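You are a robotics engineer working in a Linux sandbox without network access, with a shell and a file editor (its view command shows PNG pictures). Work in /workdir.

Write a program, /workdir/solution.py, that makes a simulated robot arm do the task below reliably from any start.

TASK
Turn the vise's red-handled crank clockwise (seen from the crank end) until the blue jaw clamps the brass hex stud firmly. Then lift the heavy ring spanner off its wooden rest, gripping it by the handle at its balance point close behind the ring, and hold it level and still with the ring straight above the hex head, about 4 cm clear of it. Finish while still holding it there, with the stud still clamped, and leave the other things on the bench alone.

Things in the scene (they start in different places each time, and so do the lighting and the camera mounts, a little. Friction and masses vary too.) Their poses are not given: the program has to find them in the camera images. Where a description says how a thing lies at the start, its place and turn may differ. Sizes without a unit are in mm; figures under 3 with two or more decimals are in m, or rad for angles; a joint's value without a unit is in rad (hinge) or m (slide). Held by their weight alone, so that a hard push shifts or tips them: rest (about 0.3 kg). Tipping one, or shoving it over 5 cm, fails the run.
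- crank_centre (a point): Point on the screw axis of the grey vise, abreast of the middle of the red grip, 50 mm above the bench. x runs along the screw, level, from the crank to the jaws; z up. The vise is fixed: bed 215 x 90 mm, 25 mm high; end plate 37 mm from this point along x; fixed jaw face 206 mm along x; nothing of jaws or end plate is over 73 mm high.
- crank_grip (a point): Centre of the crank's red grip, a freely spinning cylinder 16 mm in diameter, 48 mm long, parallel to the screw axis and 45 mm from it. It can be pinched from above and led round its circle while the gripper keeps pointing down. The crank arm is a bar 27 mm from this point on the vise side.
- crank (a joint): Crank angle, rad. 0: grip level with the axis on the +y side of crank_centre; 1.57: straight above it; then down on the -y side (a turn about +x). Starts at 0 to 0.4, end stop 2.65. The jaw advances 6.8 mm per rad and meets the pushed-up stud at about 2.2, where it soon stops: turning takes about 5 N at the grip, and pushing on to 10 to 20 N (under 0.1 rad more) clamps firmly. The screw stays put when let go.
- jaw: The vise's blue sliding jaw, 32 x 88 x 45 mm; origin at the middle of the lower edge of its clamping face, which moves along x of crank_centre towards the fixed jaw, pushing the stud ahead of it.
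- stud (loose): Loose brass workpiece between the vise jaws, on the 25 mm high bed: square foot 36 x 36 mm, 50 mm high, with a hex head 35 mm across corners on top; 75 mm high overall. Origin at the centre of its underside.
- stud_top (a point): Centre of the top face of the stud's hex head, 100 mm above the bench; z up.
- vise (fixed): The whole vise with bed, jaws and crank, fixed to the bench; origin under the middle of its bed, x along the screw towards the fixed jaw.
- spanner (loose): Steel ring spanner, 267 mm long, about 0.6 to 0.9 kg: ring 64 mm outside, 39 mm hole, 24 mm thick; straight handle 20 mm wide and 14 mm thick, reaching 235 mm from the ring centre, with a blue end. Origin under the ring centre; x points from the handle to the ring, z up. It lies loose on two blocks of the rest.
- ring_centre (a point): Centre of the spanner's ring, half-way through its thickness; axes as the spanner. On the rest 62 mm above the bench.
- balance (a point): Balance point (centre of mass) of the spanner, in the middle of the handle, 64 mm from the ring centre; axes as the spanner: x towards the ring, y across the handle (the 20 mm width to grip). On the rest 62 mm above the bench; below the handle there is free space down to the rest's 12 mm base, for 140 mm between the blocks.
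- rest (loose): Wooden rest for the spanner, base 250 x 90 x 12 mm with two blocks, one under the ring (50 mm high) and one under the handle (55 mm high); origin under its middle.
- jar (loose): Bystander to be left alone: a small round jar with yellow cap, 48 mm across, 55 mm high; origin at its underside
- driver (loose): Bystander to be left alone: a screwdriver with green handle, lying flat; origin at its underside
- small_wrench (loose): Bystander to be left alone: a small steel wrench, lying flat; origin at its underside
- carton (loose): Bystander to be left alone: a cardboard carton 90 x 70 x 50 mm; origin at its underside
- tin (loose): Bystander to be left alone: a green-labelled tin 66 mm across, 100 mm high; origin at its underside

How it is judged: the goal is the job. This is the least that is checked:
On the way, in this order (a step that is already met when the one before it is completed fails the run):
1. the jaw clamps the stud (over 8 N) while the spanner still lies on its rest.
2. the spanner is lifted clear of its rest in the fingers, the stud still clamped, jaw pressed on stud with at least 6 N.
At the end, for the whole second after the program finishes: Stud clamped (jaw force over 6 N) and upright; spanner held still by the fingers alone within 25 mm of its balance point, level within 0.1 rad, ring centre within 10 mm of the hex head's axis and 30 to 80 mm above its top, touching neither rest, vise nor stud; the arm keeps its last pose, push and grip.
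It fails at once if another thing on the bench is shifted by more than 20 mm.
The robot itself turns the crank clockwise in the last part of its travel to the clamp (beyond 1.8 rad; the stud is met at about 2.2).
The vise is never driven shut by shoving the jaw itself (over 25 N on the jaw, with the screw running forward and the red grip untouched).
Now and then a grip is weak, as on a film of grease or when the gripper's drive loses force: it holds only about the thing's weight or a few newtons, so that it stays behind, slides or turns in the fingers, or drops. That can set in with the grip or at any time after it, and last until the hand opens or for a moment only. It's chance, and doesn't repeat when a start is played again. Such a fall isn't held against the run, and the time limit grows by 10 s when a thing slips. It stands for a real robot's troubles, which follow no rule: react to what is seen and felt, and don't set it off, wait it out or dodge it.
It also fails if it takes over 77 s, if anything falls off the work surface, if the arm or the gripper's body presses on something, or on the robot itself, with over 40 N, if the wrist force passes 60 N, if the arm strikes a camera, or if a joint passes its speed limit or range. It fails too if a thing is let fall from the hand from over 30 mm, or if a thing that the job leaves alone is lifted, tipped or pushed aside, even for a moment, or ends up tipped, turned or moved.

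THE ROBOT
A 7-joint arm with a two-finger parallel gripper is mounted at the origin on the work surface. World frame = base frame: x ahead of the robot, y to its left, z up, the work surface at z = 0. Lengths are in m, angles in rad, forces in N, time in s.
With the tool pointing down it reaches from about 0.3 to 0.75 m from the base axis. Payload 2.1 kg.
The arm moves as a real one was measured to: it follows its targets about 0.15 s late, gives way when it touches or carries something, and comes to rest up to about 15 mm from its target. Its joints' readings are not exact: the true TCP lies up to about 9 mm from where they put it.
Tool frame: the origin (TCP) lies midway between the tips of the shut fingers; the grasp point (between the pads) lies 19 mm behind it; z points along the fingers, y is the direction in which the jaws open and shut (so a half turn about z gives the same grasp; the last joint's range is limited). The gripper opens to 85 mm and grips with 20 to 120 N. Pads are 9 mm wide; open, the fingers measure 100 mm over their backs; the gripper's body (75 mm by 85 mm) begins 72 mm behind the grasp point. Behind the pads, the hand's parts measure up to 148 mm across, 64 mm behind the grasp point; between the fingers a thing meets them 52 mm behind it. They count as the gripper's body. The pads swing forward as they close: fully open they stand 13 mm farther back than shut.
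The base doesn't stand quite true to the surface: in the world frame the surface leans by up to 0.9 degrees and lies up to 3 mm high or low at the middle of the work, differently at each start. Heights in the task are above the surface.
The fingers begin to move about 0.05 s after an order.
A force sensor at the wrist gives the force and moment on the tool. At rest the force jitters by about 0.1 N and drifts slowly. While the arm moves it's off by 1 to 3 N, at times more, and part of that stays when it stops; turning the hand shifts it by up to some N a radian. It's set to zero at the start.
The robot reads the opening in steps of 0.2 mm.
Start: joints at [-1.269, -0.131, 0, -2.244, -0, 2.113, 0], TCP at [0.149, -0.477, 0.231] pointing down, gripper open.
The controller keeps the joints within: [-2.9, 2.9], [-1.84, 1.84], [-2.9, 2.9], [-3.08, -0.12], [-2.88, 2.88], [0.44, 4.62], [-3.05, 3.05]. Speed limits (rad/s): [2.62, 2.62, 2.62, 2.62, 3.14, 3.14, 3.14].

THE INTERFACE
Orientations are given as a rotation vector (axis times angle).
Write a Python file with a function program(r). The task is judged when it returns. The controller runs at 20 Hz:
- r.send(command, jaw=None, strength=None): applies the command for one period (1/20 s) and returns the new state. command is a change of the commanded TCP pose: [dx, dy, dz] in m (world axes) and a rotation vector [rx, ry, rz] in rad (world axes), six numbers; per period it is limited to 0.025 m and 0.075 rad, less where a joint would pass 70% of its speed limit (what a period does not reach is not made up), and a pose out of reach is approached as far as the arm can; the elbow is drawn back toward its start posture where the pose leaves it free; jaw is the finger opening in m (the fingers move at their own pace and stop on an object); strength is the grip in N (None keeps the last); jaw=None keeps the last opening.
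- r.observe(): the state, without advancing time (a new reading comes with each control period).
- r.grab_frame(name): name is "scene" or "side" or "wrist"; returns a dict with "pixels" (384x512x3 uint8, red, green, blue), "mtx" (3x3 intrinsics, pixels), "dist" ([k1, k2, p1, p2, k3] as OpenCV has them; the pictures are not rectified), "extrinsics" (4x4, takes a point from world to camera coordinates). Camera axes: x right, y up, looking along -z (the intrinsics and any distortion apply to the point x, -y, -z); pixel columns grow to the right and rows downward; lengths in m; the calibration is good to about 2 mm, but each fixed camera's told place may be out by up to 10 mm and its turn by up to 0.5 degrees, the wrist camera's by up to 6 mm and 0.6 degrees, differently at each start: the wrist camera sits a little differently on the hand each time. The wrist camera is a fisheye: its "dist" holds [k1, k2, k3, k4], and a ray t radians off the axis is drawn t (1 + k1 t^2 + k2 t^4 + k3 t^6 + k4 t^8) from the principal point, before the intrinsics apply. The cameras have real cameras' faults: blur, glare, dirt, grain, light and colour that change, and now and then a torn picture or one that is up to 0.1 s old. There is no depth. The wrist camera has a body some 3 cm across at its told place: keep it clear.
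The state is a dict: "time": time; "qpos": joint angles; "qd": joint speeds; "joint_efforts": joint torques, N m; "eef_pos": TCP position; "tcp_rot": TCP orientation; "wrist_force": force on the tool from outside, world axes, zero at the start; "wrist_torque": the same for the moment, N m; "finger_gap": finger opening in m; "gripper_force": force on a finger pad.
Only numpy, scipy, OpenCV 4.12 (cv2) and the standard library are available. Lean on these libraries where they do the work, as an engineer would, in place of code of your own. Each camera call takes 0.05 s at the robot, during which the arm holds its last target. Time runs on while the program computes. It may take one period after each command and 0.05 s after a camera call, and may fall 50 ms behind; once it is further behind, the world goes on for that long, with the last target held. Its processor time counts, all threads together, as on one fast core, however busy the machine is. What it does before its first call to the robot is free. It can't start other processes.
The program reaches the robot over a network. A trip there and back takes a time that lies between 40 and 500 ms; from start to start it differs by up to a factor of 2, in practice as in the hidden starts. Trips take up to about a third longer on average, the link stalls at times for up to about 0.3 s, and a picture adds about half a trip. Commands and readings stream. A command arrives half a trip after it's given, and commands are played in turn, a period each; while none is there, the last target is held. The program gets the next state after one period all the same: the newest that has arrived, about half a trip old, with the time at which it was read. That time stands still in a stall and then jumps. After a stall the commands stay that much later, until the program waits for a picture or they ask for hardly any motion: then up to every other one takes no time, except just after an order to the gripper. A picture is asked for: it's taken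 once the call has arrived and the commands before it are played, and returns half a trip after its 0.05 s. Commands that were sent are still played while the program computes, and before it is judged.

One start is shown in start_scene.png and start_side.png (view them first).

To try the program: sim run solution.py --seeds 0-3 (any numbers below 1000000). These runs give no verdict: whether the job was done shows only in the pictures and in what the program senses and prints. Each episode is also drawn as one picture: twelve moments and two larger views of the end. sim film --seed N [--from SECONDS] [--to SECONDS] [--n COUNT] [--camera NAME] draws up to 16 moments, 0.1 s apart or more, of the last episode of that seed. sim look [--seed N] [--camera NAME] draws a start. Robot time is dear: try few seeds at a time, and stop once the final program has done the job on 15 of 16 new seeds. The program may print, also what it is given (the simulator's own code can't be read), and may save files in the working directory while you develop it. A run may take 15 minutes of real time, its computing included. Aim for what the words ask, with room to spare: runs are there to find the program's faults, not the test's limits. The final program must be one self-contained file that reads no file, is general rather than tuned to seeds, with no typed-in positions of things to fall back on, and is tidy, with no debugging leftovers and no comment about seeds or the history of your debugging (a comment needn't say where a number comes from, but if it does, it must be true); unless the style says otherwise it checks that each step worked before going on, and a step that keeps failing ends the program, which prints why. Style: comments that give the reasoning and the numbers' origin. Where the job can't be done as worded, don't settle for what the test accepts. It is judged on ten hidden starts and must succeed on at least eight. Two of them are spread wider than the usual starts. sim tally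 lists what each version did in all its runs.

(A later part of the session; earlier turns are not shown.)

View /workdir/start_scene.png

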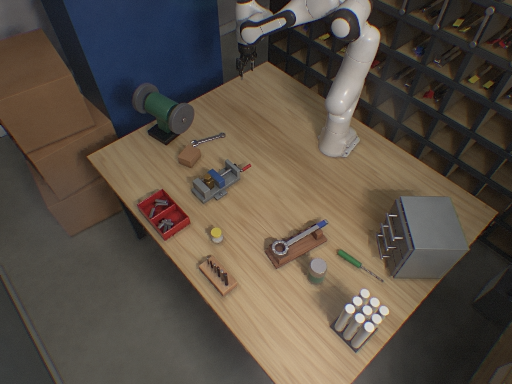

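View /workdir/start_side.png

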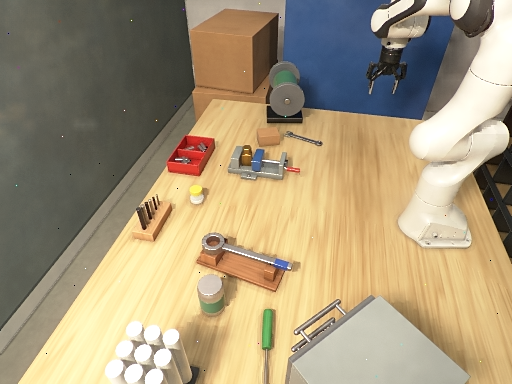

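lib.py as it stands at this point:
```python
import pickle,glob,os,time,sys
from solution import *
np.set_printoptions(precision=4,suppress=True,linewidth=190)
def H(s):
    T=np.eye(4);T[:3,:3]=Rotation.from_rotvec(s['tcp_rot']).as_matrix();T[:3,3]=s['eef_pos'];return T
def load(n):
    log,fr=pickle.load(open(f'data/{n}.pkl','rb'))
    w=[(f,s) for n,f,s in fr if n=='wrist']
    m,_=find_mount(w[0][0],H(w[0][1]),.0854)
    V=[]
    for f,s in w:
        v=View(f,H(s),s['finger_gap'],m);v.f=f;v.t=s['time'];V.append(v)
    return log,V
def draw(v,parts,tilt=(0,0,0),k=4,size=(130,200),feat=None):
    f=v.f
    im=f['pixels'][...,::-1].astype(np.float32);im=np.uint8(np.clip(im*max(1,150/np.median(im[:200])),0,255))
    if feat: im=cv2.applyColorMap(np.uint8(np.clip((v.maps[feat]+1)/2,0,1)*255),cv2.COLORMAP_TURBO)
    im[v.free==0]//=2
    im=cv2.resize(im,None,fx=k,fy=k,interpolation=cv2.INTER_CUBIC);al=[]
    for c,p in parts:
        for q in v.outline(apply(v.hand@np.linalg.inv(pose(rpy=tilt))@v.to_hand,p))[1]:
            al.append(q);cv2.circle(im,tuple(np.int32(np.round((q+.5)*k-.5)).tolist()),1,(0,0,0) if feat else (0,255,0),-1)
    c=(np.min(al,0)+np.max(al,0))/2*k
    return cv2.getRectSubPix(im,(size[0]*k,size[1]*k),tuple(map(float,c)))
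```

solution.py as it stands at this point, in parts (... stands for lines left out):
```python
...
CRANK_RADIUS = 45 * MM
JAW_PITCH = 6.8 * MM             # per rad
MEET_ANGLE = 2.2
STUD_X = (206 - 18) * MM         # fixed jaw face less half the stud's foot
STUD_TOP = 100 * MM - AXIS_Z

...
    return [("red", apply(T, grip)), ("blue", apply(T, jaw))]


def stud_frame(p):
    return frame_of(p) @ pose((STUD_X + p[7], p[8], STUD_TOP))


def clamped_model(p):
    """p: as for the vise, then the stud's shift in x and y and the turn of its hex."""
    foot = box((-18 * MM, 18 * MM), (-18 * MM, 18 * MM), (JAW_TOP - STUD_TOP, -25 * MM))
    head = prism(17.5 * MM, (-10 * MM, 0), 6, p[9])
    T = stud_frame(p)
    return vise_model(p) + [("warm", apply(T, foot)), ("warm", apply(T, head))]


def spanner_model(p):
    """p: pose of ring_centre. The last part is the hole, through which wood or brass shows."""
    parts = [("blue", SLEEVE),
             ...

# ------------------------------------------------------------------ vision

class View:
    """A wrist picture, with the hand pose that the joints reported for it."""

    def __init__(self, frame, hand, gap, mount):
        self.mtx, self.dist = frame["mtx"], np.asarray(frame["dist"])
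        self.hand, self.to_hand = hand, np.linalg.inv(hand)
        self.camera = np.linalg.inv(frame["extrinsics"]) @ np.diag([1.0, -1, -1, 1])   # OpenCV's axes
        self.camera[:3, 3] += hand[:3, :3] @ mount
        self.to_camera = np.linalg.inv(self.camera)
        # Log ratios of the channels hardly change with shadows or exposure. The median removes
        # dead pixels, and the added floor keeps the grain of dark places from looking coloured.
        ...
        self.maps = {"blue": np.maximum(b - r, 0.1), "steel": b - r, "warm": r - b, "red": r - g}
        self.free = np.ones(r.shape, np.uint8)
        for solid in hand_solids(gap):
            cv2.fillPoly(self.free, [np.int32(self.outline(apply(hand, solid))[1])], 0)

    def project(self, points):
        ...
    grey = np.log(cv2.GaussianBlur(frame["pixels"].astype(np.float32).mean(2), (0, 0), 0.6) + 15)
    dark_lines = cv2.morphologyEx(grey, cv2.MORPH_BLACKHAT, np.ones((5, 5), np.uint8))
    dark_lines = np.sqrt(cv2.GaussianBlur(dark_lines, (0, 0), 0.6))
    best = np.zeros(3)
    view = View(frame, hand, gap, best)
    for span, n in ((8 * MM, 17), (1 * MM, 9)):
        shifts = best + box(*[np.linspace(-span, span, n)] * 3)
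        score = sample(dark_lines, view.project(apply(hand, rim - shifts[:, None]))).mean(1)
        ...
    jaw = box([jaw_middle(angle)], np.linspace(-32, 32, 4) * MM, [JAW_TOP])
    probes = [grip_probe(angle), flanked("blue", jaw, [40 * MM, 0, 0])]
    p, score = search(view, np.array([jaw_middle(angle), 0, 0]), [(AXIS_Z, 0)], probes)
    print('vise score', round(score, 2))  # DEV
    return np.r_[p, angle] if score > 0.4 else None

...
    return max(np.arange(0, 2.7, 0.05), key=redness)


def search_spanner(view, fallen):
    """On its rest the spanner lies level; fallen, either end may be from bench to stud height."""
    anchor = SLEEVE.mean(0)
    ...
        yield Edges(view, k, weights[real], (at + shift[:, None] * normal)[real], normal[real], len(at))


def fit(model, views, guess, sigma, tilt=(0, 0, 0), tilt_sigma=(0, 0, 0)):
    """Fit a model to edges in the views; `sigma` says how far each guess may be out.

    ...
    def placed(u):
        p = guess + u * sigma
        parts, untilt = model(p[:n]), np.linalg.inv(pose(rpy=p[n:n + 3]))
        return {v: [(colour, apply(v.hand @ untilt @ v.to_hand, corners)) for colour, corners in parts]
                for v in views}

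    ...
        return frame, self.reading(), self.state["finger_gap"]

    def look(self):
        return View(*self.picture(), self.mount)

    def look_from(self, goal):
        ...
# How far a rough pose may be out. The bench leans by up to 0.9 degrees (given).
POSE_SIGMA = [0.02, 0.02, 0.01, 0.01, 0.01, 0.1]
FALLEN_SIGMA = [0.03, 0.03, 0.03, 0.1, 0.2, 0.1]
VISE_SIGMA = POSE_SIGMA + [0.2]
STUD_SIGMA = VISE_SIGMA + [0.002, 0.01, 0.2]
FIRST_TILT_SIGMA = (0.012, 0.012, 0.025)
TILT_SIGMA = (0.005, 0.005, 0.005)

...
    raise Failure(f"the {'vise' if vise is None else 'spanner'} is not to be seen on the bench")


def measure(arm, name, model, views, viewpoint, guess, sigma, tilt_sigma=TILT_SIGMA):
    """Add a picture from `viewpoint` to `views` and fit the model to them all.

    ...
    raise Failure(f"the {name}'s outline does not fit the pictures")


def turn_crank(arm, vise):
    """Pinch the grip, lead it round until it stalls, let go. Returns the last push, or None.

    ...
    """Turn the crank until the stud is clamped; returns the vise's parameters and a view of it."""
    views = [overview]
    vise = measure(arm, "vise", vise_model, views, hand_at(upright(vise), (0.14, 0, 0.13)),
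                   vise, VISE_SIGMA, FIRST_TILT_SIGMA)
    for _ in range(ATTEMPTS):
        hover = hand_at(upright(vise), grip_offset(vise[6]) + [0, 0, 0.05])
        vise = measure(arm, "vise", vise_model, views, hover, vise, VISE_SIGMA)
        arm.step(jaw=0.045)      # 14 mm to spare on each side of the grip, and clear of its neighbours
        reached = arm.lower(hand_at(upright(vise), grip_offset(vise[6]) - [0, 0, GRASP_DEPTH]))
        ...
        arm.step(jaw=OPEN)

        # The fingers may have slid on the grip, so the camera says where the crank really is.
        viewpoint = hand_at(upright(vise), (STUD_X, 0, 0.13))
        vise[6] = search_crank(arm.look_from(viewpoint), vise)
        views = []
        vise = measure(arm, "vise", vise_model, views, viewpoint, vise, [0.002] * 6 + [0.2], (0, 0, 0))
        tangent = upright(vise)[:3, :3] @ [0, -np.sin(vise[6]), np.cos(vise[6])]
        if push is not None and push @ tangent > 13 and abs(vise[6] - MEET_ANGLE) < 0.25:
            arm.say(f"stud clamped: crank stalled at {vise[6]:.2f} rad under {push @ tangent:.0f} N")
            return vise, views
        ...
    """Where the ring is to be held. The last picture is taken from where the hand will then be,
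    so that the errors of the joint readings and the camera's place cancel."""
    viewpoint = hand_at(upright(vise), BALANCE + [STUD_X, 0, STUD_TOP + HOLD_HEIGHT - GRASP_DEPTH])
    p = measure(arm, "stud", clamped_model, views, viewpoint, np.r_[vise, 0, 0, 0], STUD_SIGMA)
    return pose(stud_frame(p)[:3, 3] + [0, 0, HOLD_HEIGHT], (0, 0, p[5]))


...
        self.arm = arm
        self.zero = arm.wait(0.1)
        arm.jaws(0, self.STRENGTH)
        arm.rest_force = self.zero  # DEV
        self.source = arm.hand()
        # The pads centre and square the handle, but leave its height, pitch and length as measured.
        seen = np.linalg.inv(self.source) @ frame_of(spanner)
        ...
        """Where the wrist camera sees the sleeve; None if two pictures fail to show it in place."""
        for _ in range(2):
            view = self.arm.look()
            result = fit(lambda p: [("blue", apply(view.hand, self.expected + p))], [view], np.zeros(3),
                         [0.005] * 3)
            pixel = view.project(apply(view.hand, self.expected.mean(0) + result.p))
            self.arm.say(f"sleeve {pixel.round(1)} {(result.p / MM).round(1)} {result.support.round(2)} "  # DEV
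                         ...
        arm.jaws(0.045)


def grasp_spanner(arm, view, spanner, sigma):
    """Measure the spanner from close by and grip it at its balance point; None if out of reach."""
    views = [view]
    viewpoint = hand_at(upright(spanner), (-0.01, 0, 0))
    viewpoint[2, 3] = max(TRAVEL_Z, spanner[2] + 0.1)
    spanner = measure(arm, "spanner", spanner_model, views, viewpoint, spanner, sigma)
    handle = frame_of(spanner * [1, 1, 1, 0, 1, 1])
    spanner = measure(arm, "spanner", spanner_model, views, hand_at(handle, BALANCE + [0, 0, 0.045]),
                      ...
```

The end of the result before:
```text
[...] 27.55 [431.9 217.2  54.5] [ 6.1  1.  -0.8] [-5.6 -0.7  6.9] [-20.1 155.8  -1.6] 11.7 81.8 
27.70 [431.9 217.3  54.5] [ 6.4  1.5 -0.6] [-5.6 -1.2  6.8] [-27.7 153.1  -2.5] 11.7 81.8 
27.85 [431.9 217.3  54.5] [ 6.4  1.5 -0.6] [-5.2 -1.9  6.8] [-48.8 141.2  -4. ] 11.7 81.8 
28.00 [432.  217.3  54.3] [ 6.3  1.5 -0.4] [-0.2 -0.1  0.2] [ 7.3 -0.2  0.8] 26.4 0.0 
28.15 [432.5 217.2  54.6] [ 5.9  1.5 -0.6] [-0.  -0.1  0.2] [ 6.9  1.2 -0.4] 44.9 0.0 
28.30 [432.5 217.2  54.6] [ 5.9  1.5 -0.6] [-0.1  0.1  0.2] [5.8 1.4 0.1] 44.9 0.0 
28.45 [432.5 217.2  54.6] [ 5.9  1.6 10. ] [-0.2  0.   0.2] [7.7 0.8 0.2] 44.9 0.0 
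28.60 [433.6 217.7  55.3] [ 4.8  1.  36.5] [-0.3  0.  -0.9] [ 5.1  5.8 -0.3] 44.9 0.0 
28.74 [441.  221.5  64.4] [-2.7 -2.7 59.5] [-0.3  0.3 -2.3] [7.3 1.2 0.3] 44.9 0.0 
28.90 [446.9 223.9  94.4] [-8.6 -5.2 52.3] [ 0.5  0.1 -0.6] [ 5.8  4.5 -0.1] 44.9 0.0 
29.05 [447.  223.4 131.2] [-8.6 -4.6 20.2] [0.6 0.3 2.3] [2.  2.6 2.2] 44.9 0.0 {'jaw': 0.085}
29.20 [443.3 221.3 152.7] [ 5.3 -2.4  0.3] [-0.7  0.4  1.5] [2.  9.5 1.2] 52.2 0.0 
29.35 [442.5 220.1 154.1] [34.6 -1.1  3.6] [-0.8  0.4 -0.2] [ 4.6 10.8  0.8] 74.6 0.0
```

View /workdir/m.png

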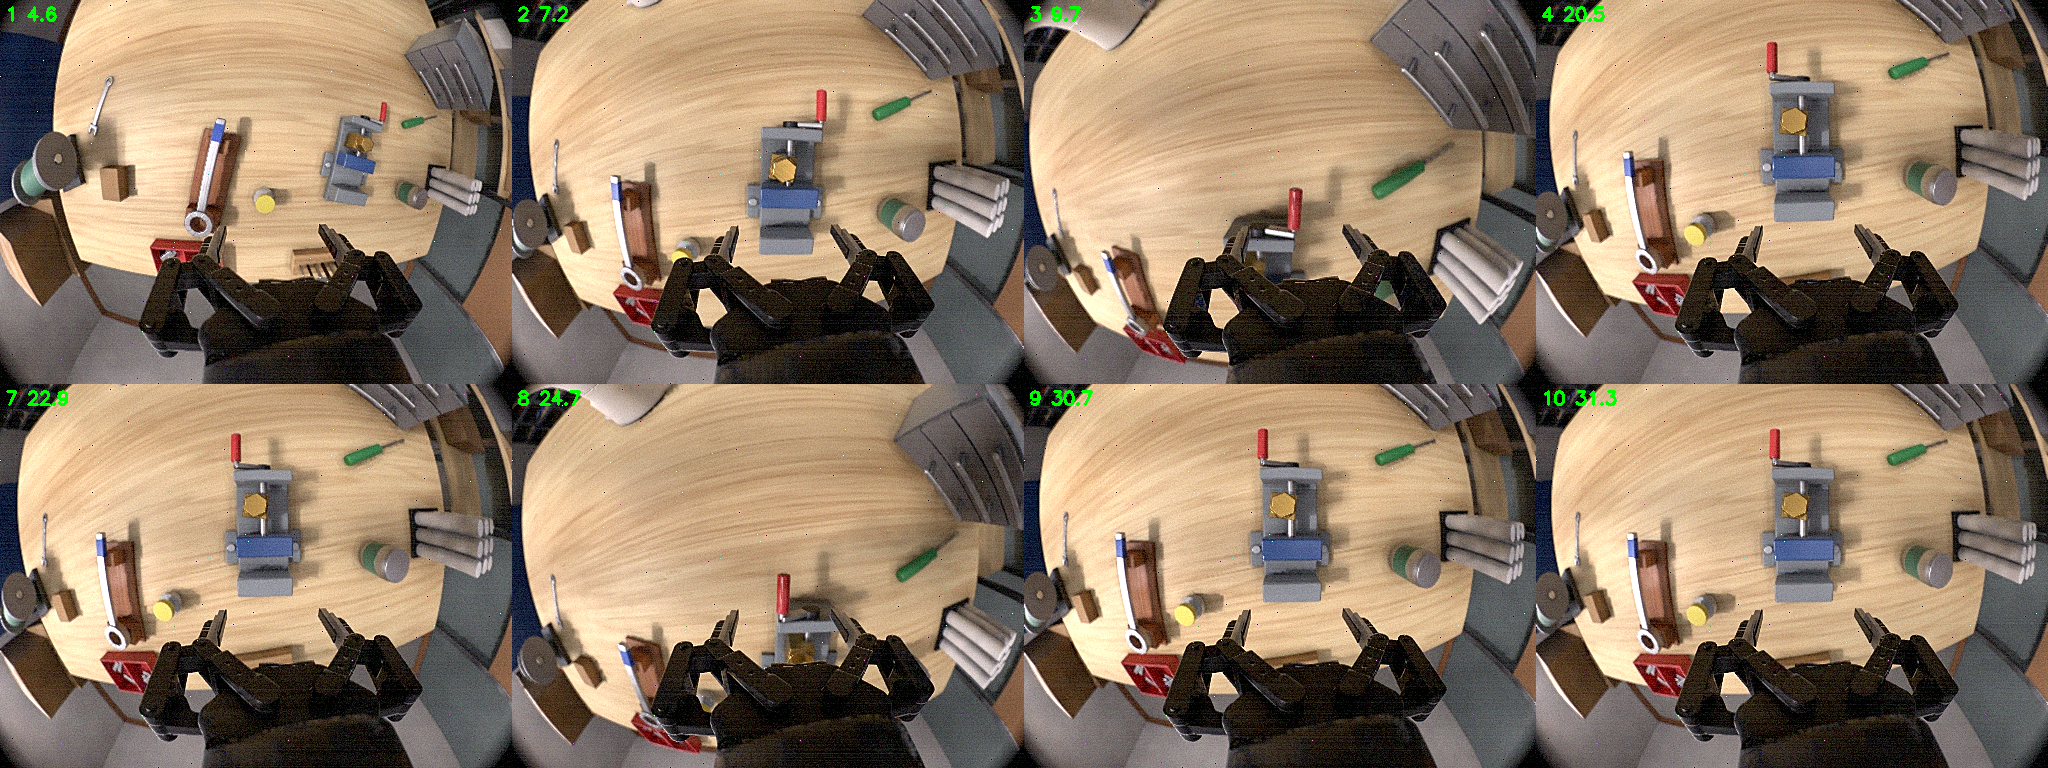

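```bash
cd /workdir; rm pics/look_*; for s in $(seq 30 89); do f=$(sim look --seed $s --camera scene | awk '{print $2}'); mv $f pics/s_$s.png; done; python3 -c "
import cv2,numpy as np
for name,rng in(('m',range(30,60)),('p',range(60,90))):
  ims=[]
  for s in rng:
    i=cv2.imread(f'pics/s_{s}.png')[115:305,150:380];i=np.uint8(np.clip(i*(150/np.median(i)),0,255));i=cv2.resize(i,None,fx=1.7,fy=1.7,interpolation=cv2.INTER_CUBIC);cv2.putText(i,str(s),(5,20),0,.7,(0,255,0),2);ims.append(i)
  cv2.imwrite(name+'.png',np.vstack([np.hstack(ims[i:i+5]) for i in range(0,30,5)]))"
```

View /workdir/m.png

View /workdir/p.png

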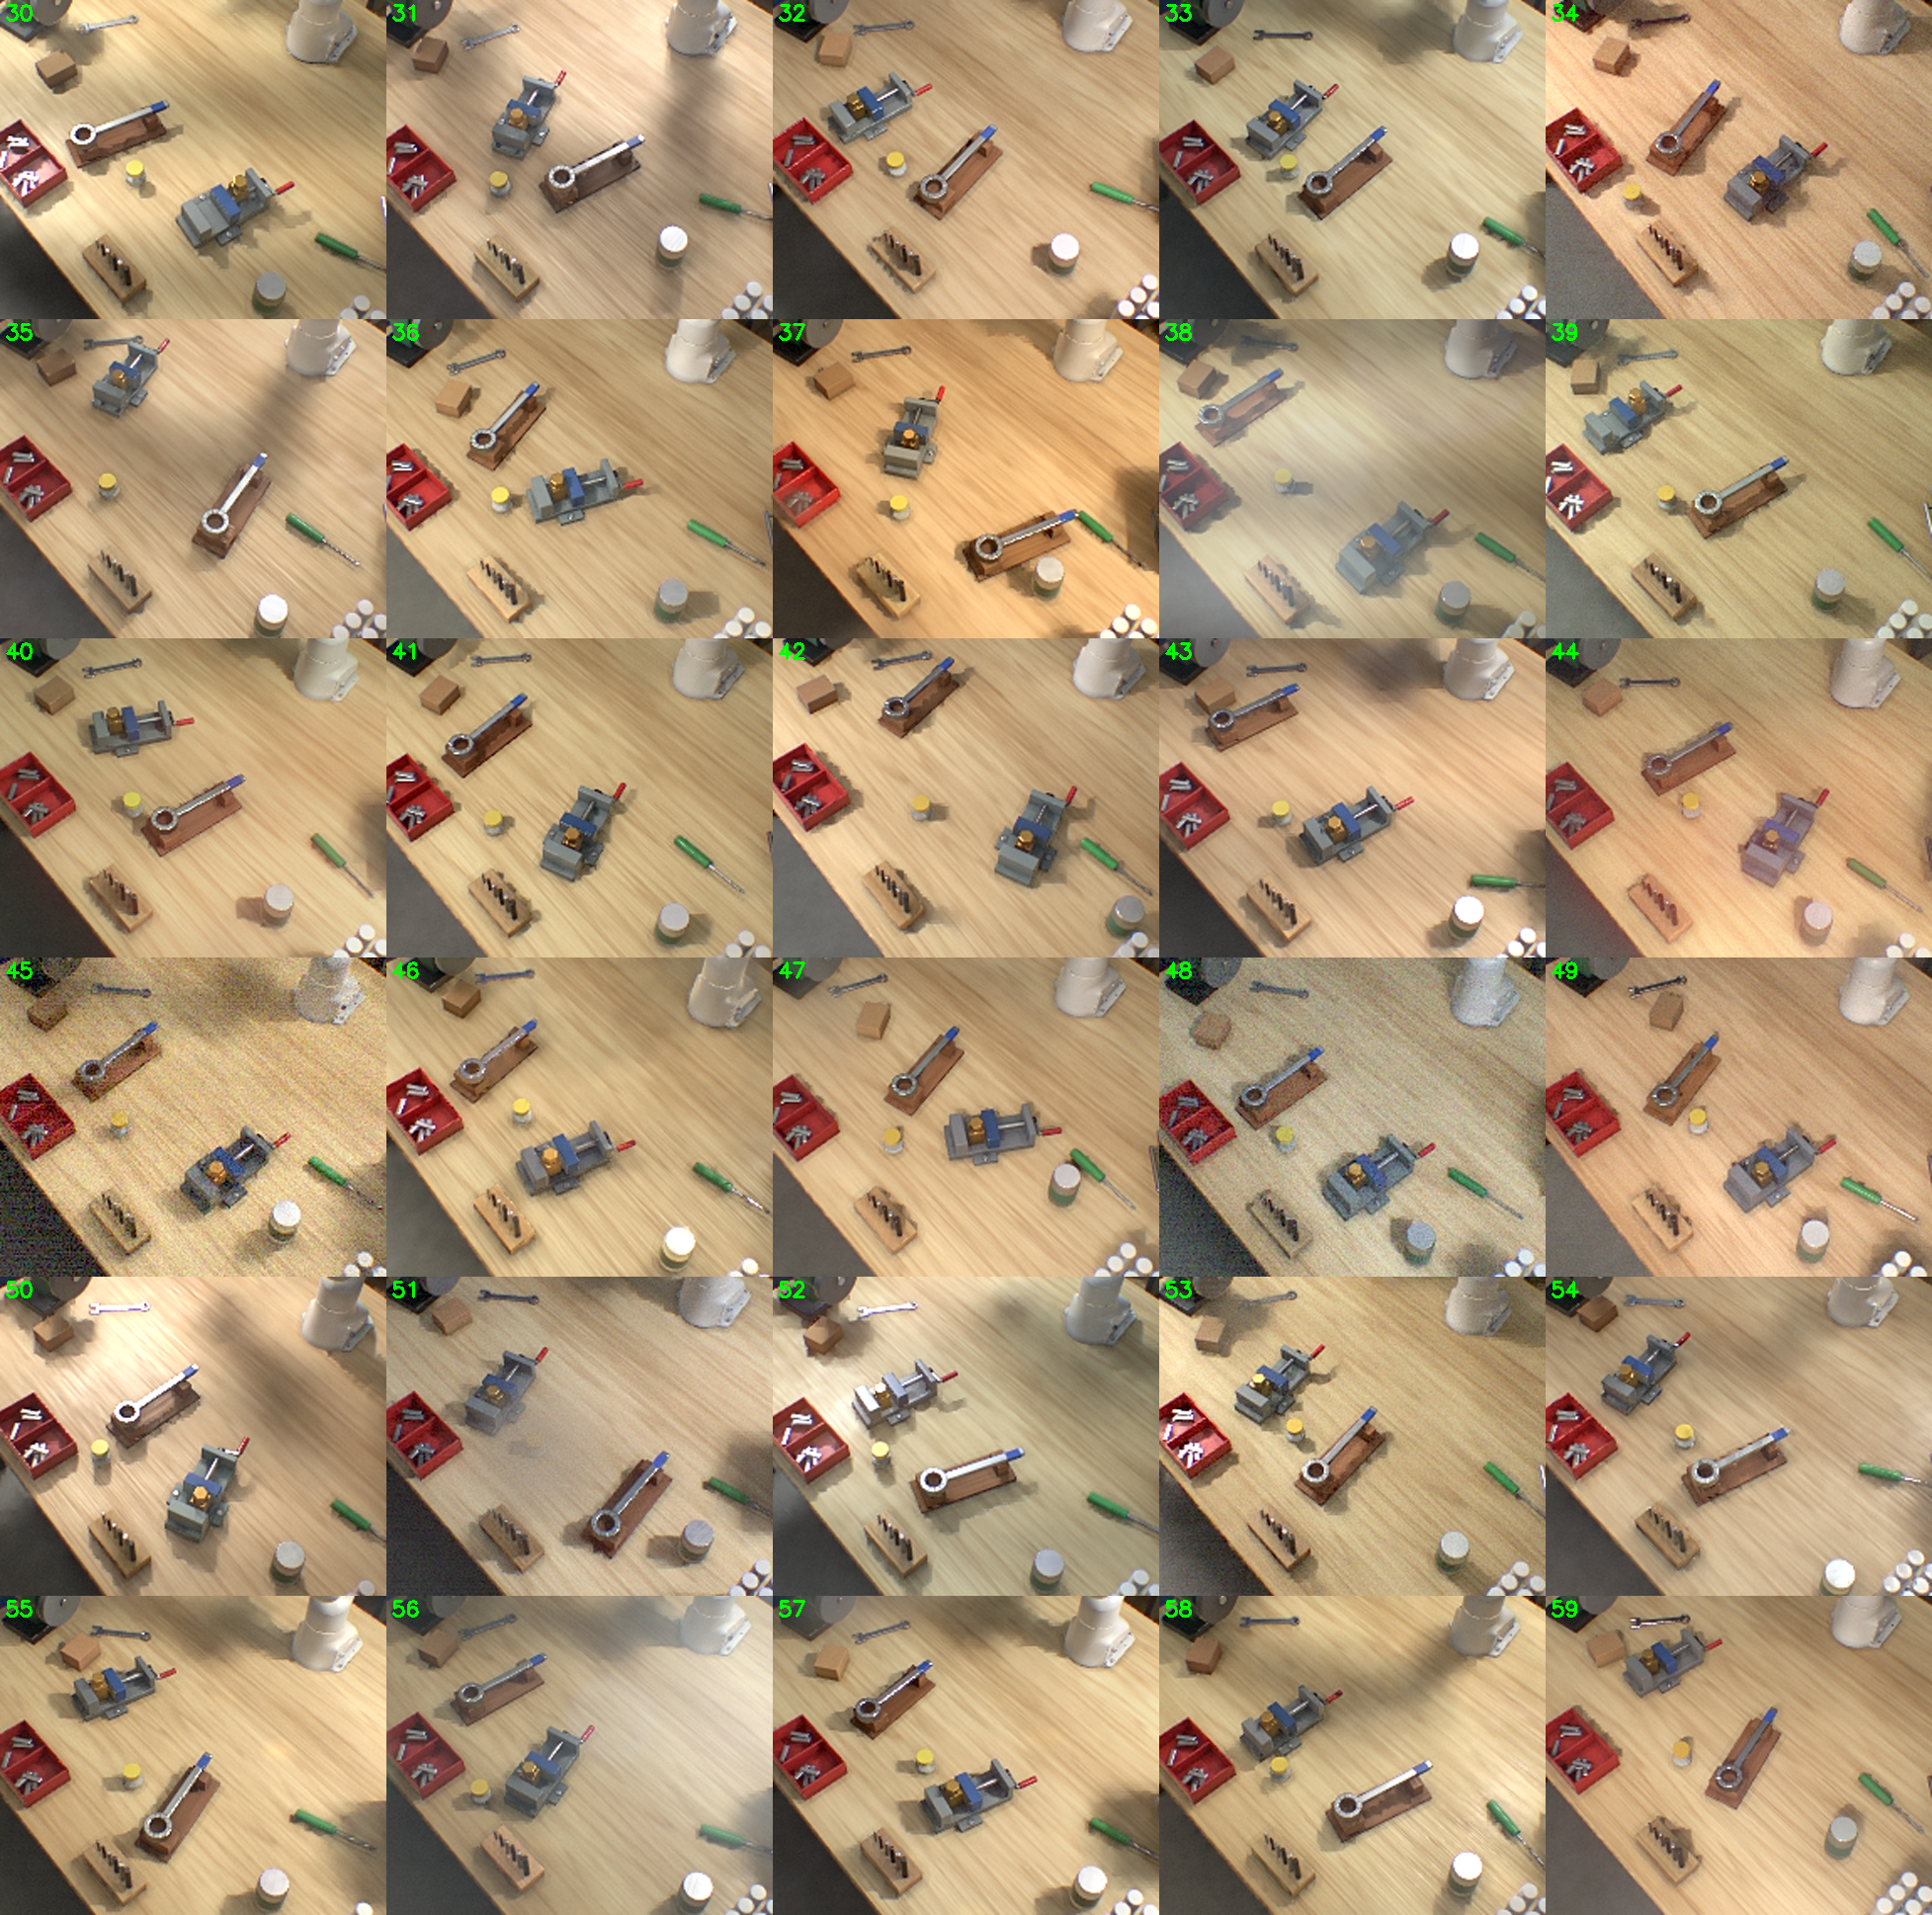

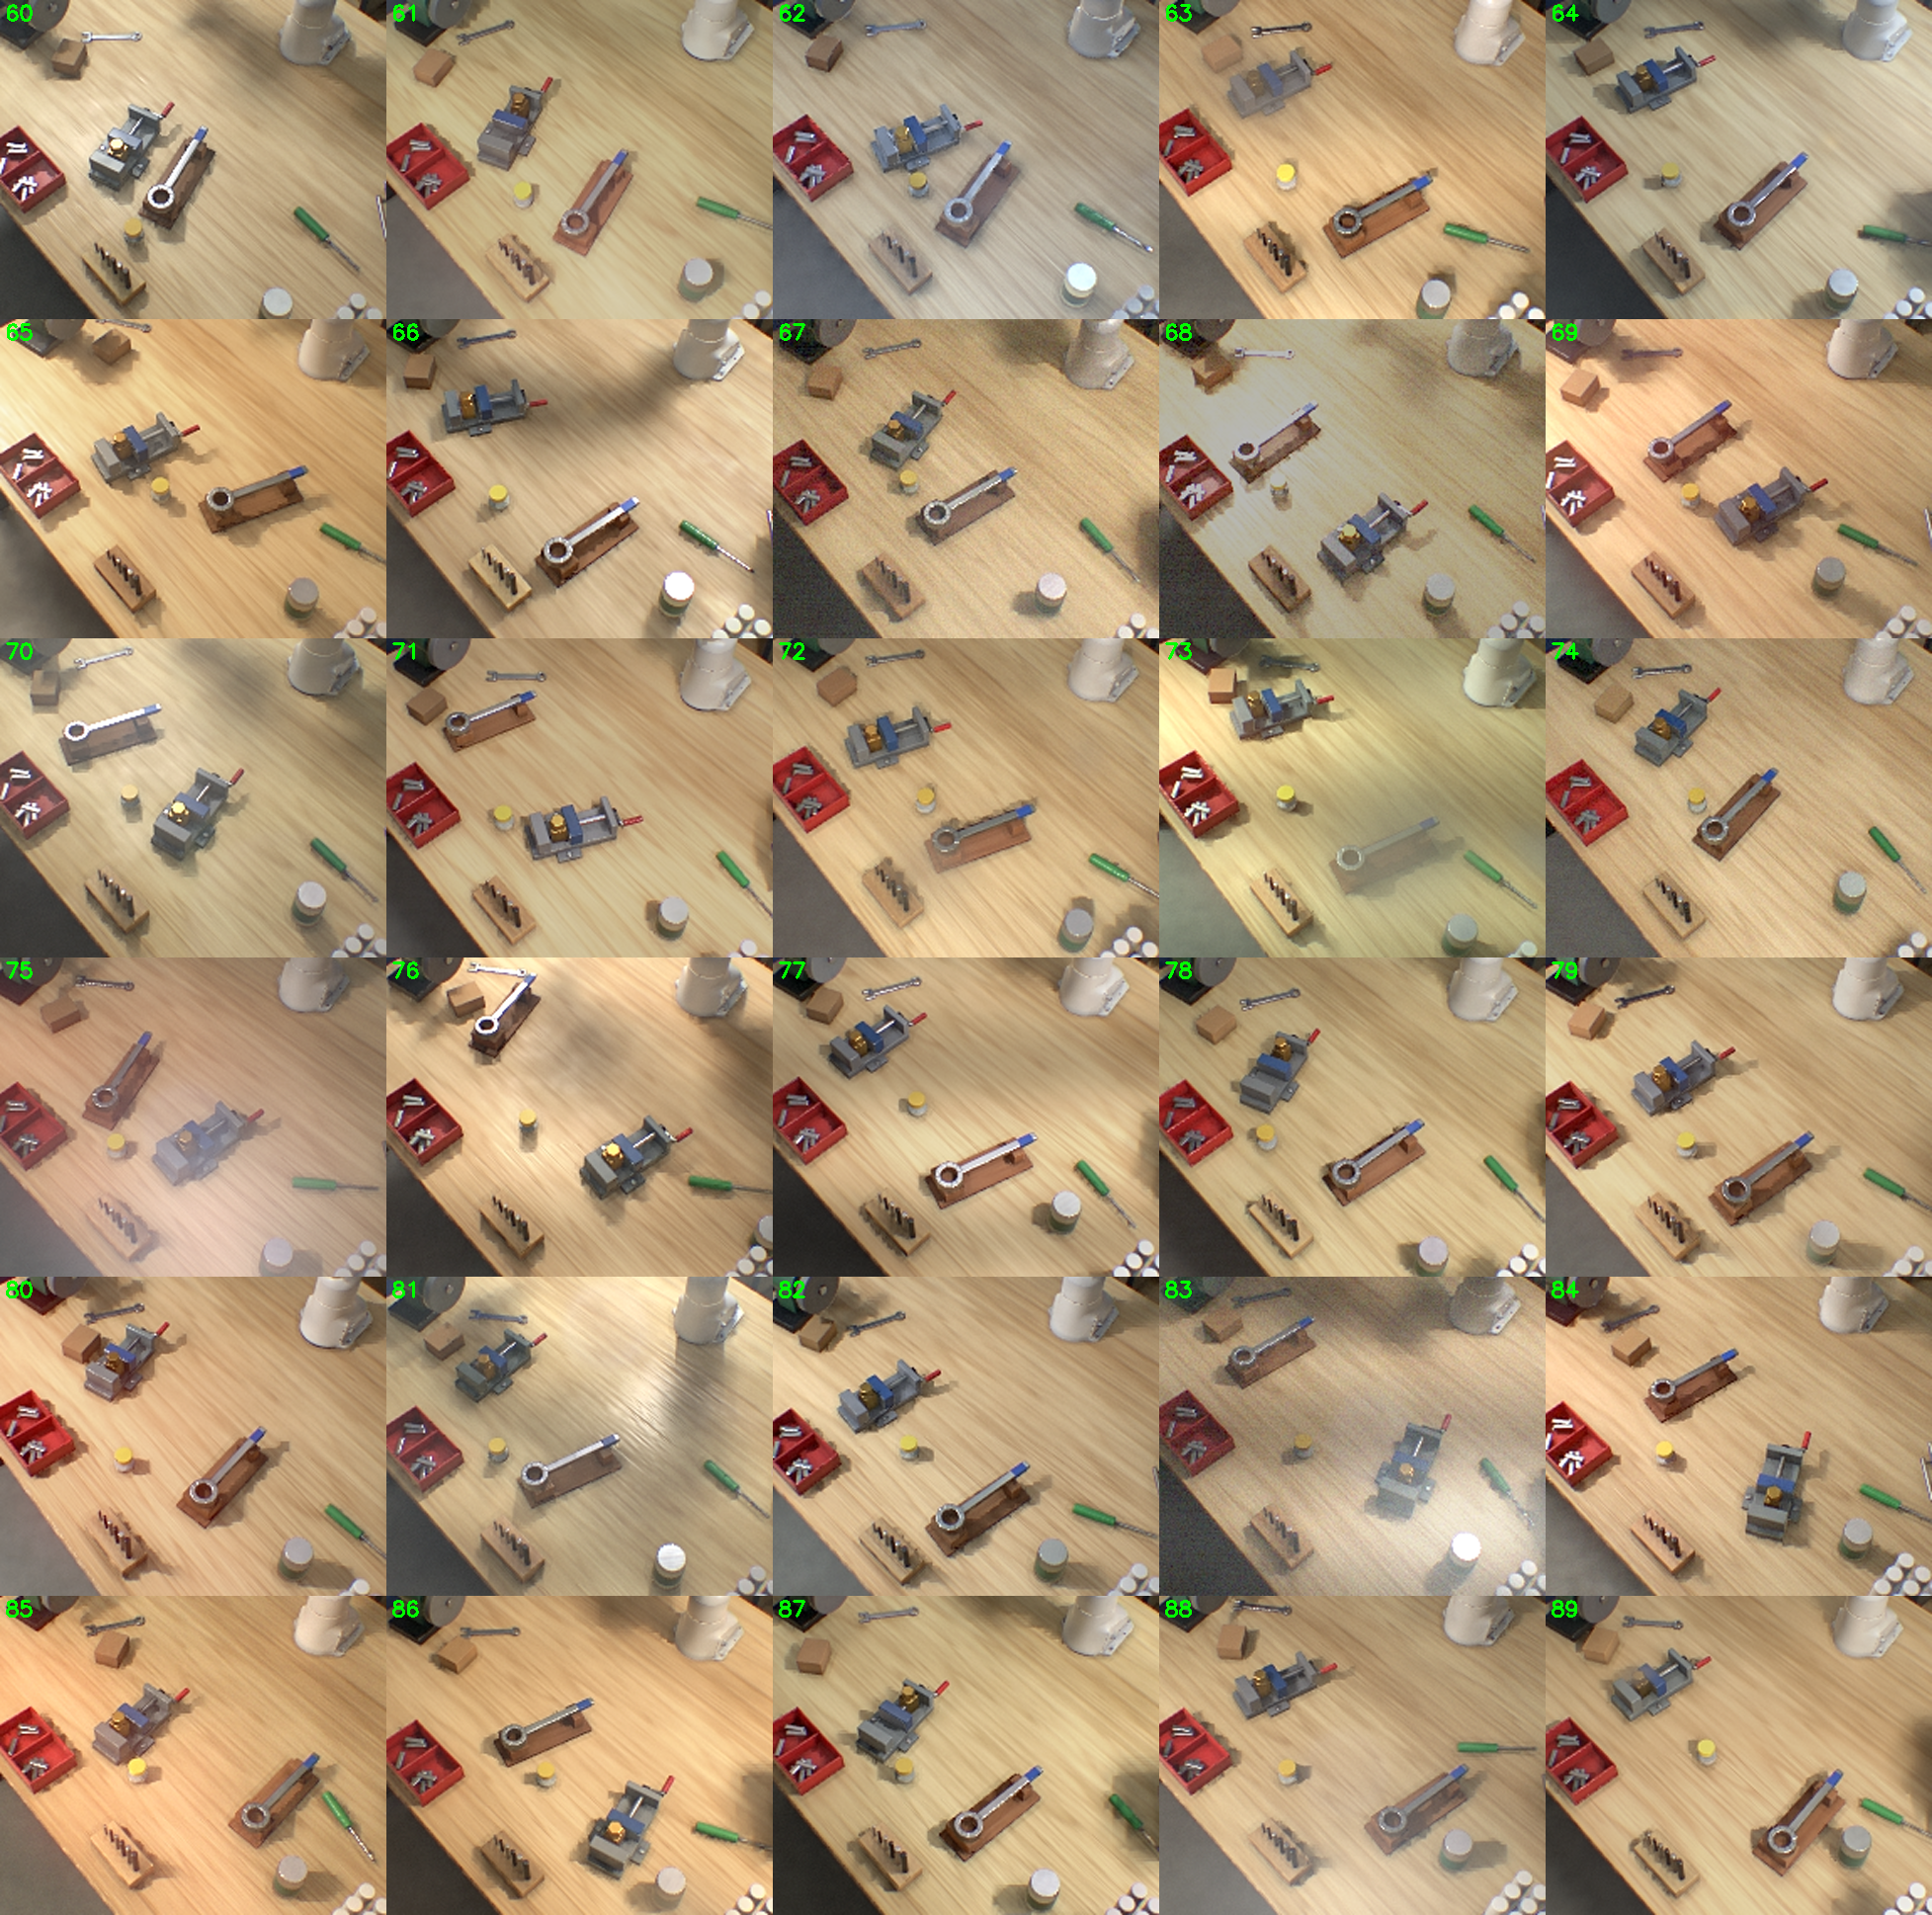

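```bash
cd /workdir; python3 - <<'E'
s=open('solution.py').read()
def rep(a,b):
    global s
    assert s.count(a)==1,a
    s=s.replace(a,b)
def cut(a,b,new):
    global s
    i=s.index(a);j=s.index(b,i);s=s[:i]+new+s[j:]
cut('class View:','        self.to_camera =','''class View:
    """A wrist picture, placed by the joints' reading and the errors of mount and tilt known so far."""

    def __init__(self, frame, reading, gap, mount=(0, 0, 0), tilt=(0, 0, 0)):
        self.mtx, self.dist = frame["mtx"], np.asarray(frame["dist"])
        self.hand, self.to_reading = reading @ pose(rpy=tilt), np.linalg.inv(reading)
        told = np.linalg.inv(frame["extrinsics"]) @ np.diag([1.0, -1, -1, 1])     # with OpenCV's axes
        self.camera = self.hand @ pose(mount) @ self.to_reading @ told
''')
rep("self.outline(apply(hand, solid))","self.outline(apply(self.hand, solid))")
rep("v.hand @ untilt @ v.to_hand","v.hand @ untilt @ v.to_reading")
rep("    best = np.zeros(3)\n    view = View(frame, hand, gap, best)\n","    view, best = View(frame, hand, gap), np.zeros(3)\n")
rep("View(*self.picture(), self.mount)","View(*self.picture(), self.mount, self.tilt)")
rep("self.expected + p))], [view], np.zeros(3),\n                         [0.005] * 3)","self.expected + p))], [view], np.zeros(3),\n                         [0.005] * 3, self.arm.tilt)")
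rep("tilt=(0, 0, 0), tilt_sigma=(0, 0, 0)):","tilt, tilt_sigma=(0, 0, 0)):")
rep("STUD_X = (206 - 18) * MM         # fixed jaw face less half the stud's foot","FIXED_JAW_X = 206 * MM\nSTUD_X = FIXED_JAW_X - 18 * MM   # once clamped; the stud's foot is 36 mm square")
cut("def stud_frame","def spanner_model",'''def stud_frame(p):
    return frame_of(p) @ pose((p[7], p[8], STUD_TOP), (0, 0, p[9]))


def stud_model(p):
    """p: as for the vise, then the stud's x, y and yaw on it. Only what rises above the jaws counts."""
    foot = box((-18 * MM, 18 * MM), (-18 * MM, 18 * MM), (JAW_TOP - STUD_TOP, -25 * MM))
    head = prism(17.5 * MM, (-10 * MM, 0), 6)
    T = stud_frame(p)
    return vise_model(p) + [("warm", apply(T, foot)), ("warm", apply(T, head))]


''')
rep("def search_spanner(",'''def search_stud(view, vise):
    """Rough x, y and yaw of the stud standing anywhere on the vise's bed, or None.

    Brass must show on the head and in the corners of the foot's top, but not beside its sides.
    """
    on = np.vstack([prism(21 * MM, [-25 * MM], 4, np.pi / 4), prism(11 * MM, [0], 4)])
    off = np.vstack([prism(23 * MM, [-25 * MM], 4, phase) for phase in (-0.3, 0, 0.3)])
    places = box(np.arange(60, 195, 2) * MM, np.arange(-36, 37, 2) * MM, [STUD_TOP])
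    brass = np.clip(view.maps["warm"], 0.1, 0.6)     # so that highlights and deep shade count alike
    best, best_score = None, 0.12
    for yaw in np.radians(np.arange(-45, 45, 7.5)):
        seen = [sample(brass, view.project(apply(frame_of(vise), places[:, None] + apply(pose(rpy=(0, 0, yaw)), q))))
                for q in (on, off)]
        score = seen[0].mean(1) - seen[1].mean(1)
        if score.max() > best_score:
            best, best_score = np.r_[places[np.argmax(score), :2], yaw], score.max()
    print('stud score', round(best_score, 2), best)  # DEV
    return best


def search_spanner(''')
rep("STUD_SIGMA = VISE_SIGMA + [0.002, 0.01, 0.2]","LOOSE_SIGMA = VISE_SIGMA + [0.005, 0.005, 0.2]\nCLAMPED_SIGMA = VISE_SIGMA + [0.002, 0.005, 0.03]")
cut("def measure(","def turn_crank",'''def measure(arm, name, model, views, viewpoint, guesses, sigma, tilt_sigma=TILT_SIGMA):
    """Add a picture from `viewpoint` to `views` and fit the model to them all.

    `guesses` gives the parameters to start from, once there is a picture to look at.
    A picture that does not bear the model out (torn, glare) is taken again from a little higher.
    """
    for attempt in range(ATTEMPTS):
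        view = arm.look_from(pose((0, 0, 0.015 * attempt)) @ viewpoint)
        results = [fit(model, views + [view], guess, sigma, arm.tilt, tilt_sigma) for guess in guesses(view)]
        best = max(results, key=lambda result: result.support.mean(), default=None)
        if best: arm.say(f"{name} {(best.p*1000).round().astype(int)} {best.support.round(2)} {(best.tilt*1000).round()}")  # DEV
        if best and best.support[0] > 0.5 and best.support.mean() > 0.5:
            views.append(view)
            arm.tilt = best.tilt
            return best.p
    raise Failure(f"the {name} cannot be made out in the pictures")


def stud_guesses(view, vise):
    """The square foot looks the same after a quarter turn, but the hex does not: try both."""
    stud = search_stud(view, vise)
    return [] if stud is None else [np.r_[vise, stud + [0, 0, turn]] for turn in (0, np.pi / 2)]


def skew(p):
    """How far the stud's foot is turned from square with the jaws."""
    return (p[9] + np.pi / 4) % (np.pi / 2) - np.pi / 4


def move_stud(arm, p):
    """Lift the stud over the sliding jaw and stand it square in the middle of the gap.

    The fingers take the foot by its sides, 17 mm below its top, which also squares it to the hand.
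    """
    vise, height = upright(p), STUD_TOP - 42 * MM
    arm.step(jaw=0.056)          # 10 mm to spare on each side
    if not arm.lower(hand_at(vise @ pose((p[7], p[8], 0), (0, 0, skew(p))), (0, 0, height))):
        return
    arm.jaws(0, 60)
    offset = apply(np.linalg.inv(arm.hand()), stud_frame(p)[:3, 3])[0]
    middle = (jaw_middle(p[6]) + 16 * MM + FIXED_JAW_X) / 2
    high, ready, down = (hand_at(vise, (middle - offset, 0, height + lift)) for lift in (0.075, 0.058, -0.002))
    # The jaws stand 48 mm above the bed. The gap leaves only 6 mm on each side, so the hand is
    # trimmed just above them, already on its way down: reversing shifts it by the joints' friction.
    arm.rise_to(high[2, 3], 0.06)
    if arm.empty():
        return
    arm.move(high, 0.15)
    arm.move(ready, 0.05)
    arm.trim(ready, 1.5 * MM)
    zero = arm.wait(0.1)

    def landed():
        return arm.force()[2] - zero[2] > 7      # the stud's 6 N of weight has come off the hand

    if arm.glide(difference(ready, down) * 1.15, 0.04, landed):
        arm.wait(0.3)
    arm.move(arm.hand(), 0.1)
    arm.jaws(0.056)


def seat_stud(arm, vise, views):
    """Make sure that the stud stands between the jaws; it may start behind the sliding one."""
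    viewpoint = hand_at(upright(vise), (0.14, 0, 0.13))
    for _ in range(ATTEMPTS):
        seen = []
        p = measure(arm, "stud", stud_model, seen, viewpoint, lambda view: stud_guesses(view, vise),
                    KNOWN_SIGMA + [0.005, 0.005, 0.2], (0, 0, 0))
        # The whole foot must be on the 88 mm jaw, and square enough for the jaw to turn it true.
        if p[7] > jaw_middle(p[6]) and abs(p[8]) < 26 * MM and abs(skew(p)) < 0.35:
            return
        arm.say("the stud is not ready between the jaws: moving it there")
        hover = hand_at(upright(p) @ pose((p[7], p[8], 0), (0, 0, skew(p))), (0, 0, STUD_TOP + 0.03))
        move_stud(arm, measure(arm, "stud", stud_model, seen, hover, lambda _: [p], LOOSE_SIGMA))
        arm.rise_to(vise[2] + 0.09, 0.1)
        arm.step(jaw=OPEN)
    raise Failure("the stud could not be stood between the jaws")


''')
rep("VISE_SIGMA = POSE_SIGMA + [0.2]\n","VISE_SIGMA = POSE_SIGMA + [0.2]\nKNOWN_SIGMA = [0.002] * 6 + [0.2]            # the vise once measured; its crank may have turned\n")
rep("vise, VISE_SIGMA, FIRST_TILT_SIGMA)\n","lambda _: [vise], VISE_SIGMA, FIRST_TILT_SIGMA)\n    seat_stud(arm, vise, views)\n")
rep("hover, vise, VISE_SIGMA)","hover, lambda _: [vise], VISE_SIGMA)")
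cut("        viewpoint = hand_at(upright(vise), (STUD_X, 0, 0.13))","        tangent = upright",'''        views = []
        vise = measure(arm, "vise", vise_model, views, hand_at(upright(vise), (STUD_X, 0, 0.13)),
                       lambda view: [np.r_[vise[:6], search_crank(view, vise)]], KNOWN_SIGMA, (0, 0, 0))
''')
cut('    p = measure(arm, "stud", clamped_model',"    return pose(stud_frame",'''    stud = search_stud(views[-1], vise)
    if stud is None or abs(stud[0] - STUD_X) > 0.01:
        raise Failure("the crank has stalled, but the stud is not against the fixed jaw")
    p = measure(arm, "stud", stud_model, views, viewpoint,
                lambda _: [np.r_[vise, STUD_X, stud[1], turn] for turn in (0, np.pi / 2)], CLAMPED_SIGMA)
''')
rep("views, viewpoint, spanner, sigma)","views, viewpoint, lambda _: [spanner], sigma)")
rep("                      spanner, sigma)","                      lambda _: [spanner], sigma)")
rep("        arm.rest_force = self.zero  # DEV\n","")
open('solution.py','w').write(s)
E
sed -i 's/v=View(f,H(s),s\[.finger_gap.\],m)/v=View(f,H(s),s["finger_gap"],m,[0,0,.035])/; s/v.to_hand/v.to_reading/' lib.py
cat > t7.py <<'E'
from lib import *
import solution
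ims=[]
for fn in sorted(glob.glob('data/r*.pkl'),key=os.path.getmtime):
    log,V=load(fn[5:-4]);p=search_vise(V[1])
    r=fit(vise_model,V[1:3],p,VISE_SIGMA,[0,0,.035],FIRST_TILT_SIGMA);t=time.time()
    rs=[fit(stud_model,V[2:3],g,KNOWN_SIGMA+[.005,.005,.2],r.tilt) for g in stud_guesses(V[2],r.p)]
    b=max(rs,key=lambda r:r.support.mean());print(fn,r.p[[2,6]],b.p[6:],[x.support[2:].round(2) for x in rs],round(time.time()-t,2))
    ims.append(draw(V[2],stud_model(b.p)[2:],b.tilt,7,(60,60)))
while len(ims)%4: ims.append(ims[0]*0)
cv2.imwrite('m.png',np.vstack([np.hstack(ims[i:i+4]) for i in range(0,len(ims),4)]))
E
python3 t7.py | grep -v "vise score"
```

View /workdir/m.png

```text
stud score 0.27 [ 0.176  -0.008   0.2618]
data/r89963.pkl [0.0465 0.1056] [ 0.1256  0.1765 -0.0082  1.5907] [array([0.65, 0.11]), array([0.89, 0.  ])] 0.68
stud score 0.33 [0.176  0.002  0.1309]
data/r59454.pkl [0.0439 0.1957] [0.1581 0.1753 0.0039 1.5949] [array([0.85, 0.  ]), array([0.85, 0.11])] 0.65
stud score 0.27 [ 0.176 -0.002  0.   ]
data/r88482.pkl [0.0469 0.2787] [ 0.2823  0.1778 -0.0011  0.0042] [array([0.76, 0.33]), array([0.71, 0.18])] 0.66
stud score 0.36 [0.178  0.002  0.1309]
data/r34503.pkl [0.0467 0.1357] [0.1029 0.1757 0.0023 0.0205] [array([0.9 , 0.12]), array([0.85, 0.11])] 0.64
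stud score 0.34 [ 0.18   -0.002   0.1309]
data/r40058.pkl [0.0434 0.3496] [0.3913 0.1828 0.0007 0.1163] [array([1., 1.]), array([0.68, 0.56])] 0.64
stud score 0.31 [ 0.19  -0.006  0.   ]
data/r65636.pkl [0.0467 0.3535] [ 0.3734  0.1888 -0.0044  0.0668] [array([0.85, 1.  ]), array([0.78, 0.89])] 0.61
stud score 0.29 [0.176  0.004  0.1309]
data/r62665.pkl [0.0436 0.3992] [ 0.3966  0.1796  0.007  -0.0315] [array([0.9 , 0.25]), array([0.9 , 0.25])] 0.62
stud score 0.28 [ 0.188  -0.004   0.1309]
data/r83447.pkl [0.048  0.1463] [ 0.1106  0.1885 -0.0027  0.077 ] [array([0.85, 1.  ]), array([0.84, 0.89])] 0.61
stud score 0.5 [ 0.096  -0.014  -0.1309]
data/r22389.pkl [0.0449 0.2273] [ 0.2699  0.0944 -0.0131 -0.1239] [array([1., 1.]), array([1.  , 0.83])] 0.6
stud score 0.35 [0.18   0.006  0.1309]
data/r10895.pkl [0.0444 0.1993] [0.1857 0.1824 0.0077 0.1178] [array([0.76, 0.92]), array([0.77, 0.64])] 0.65
```

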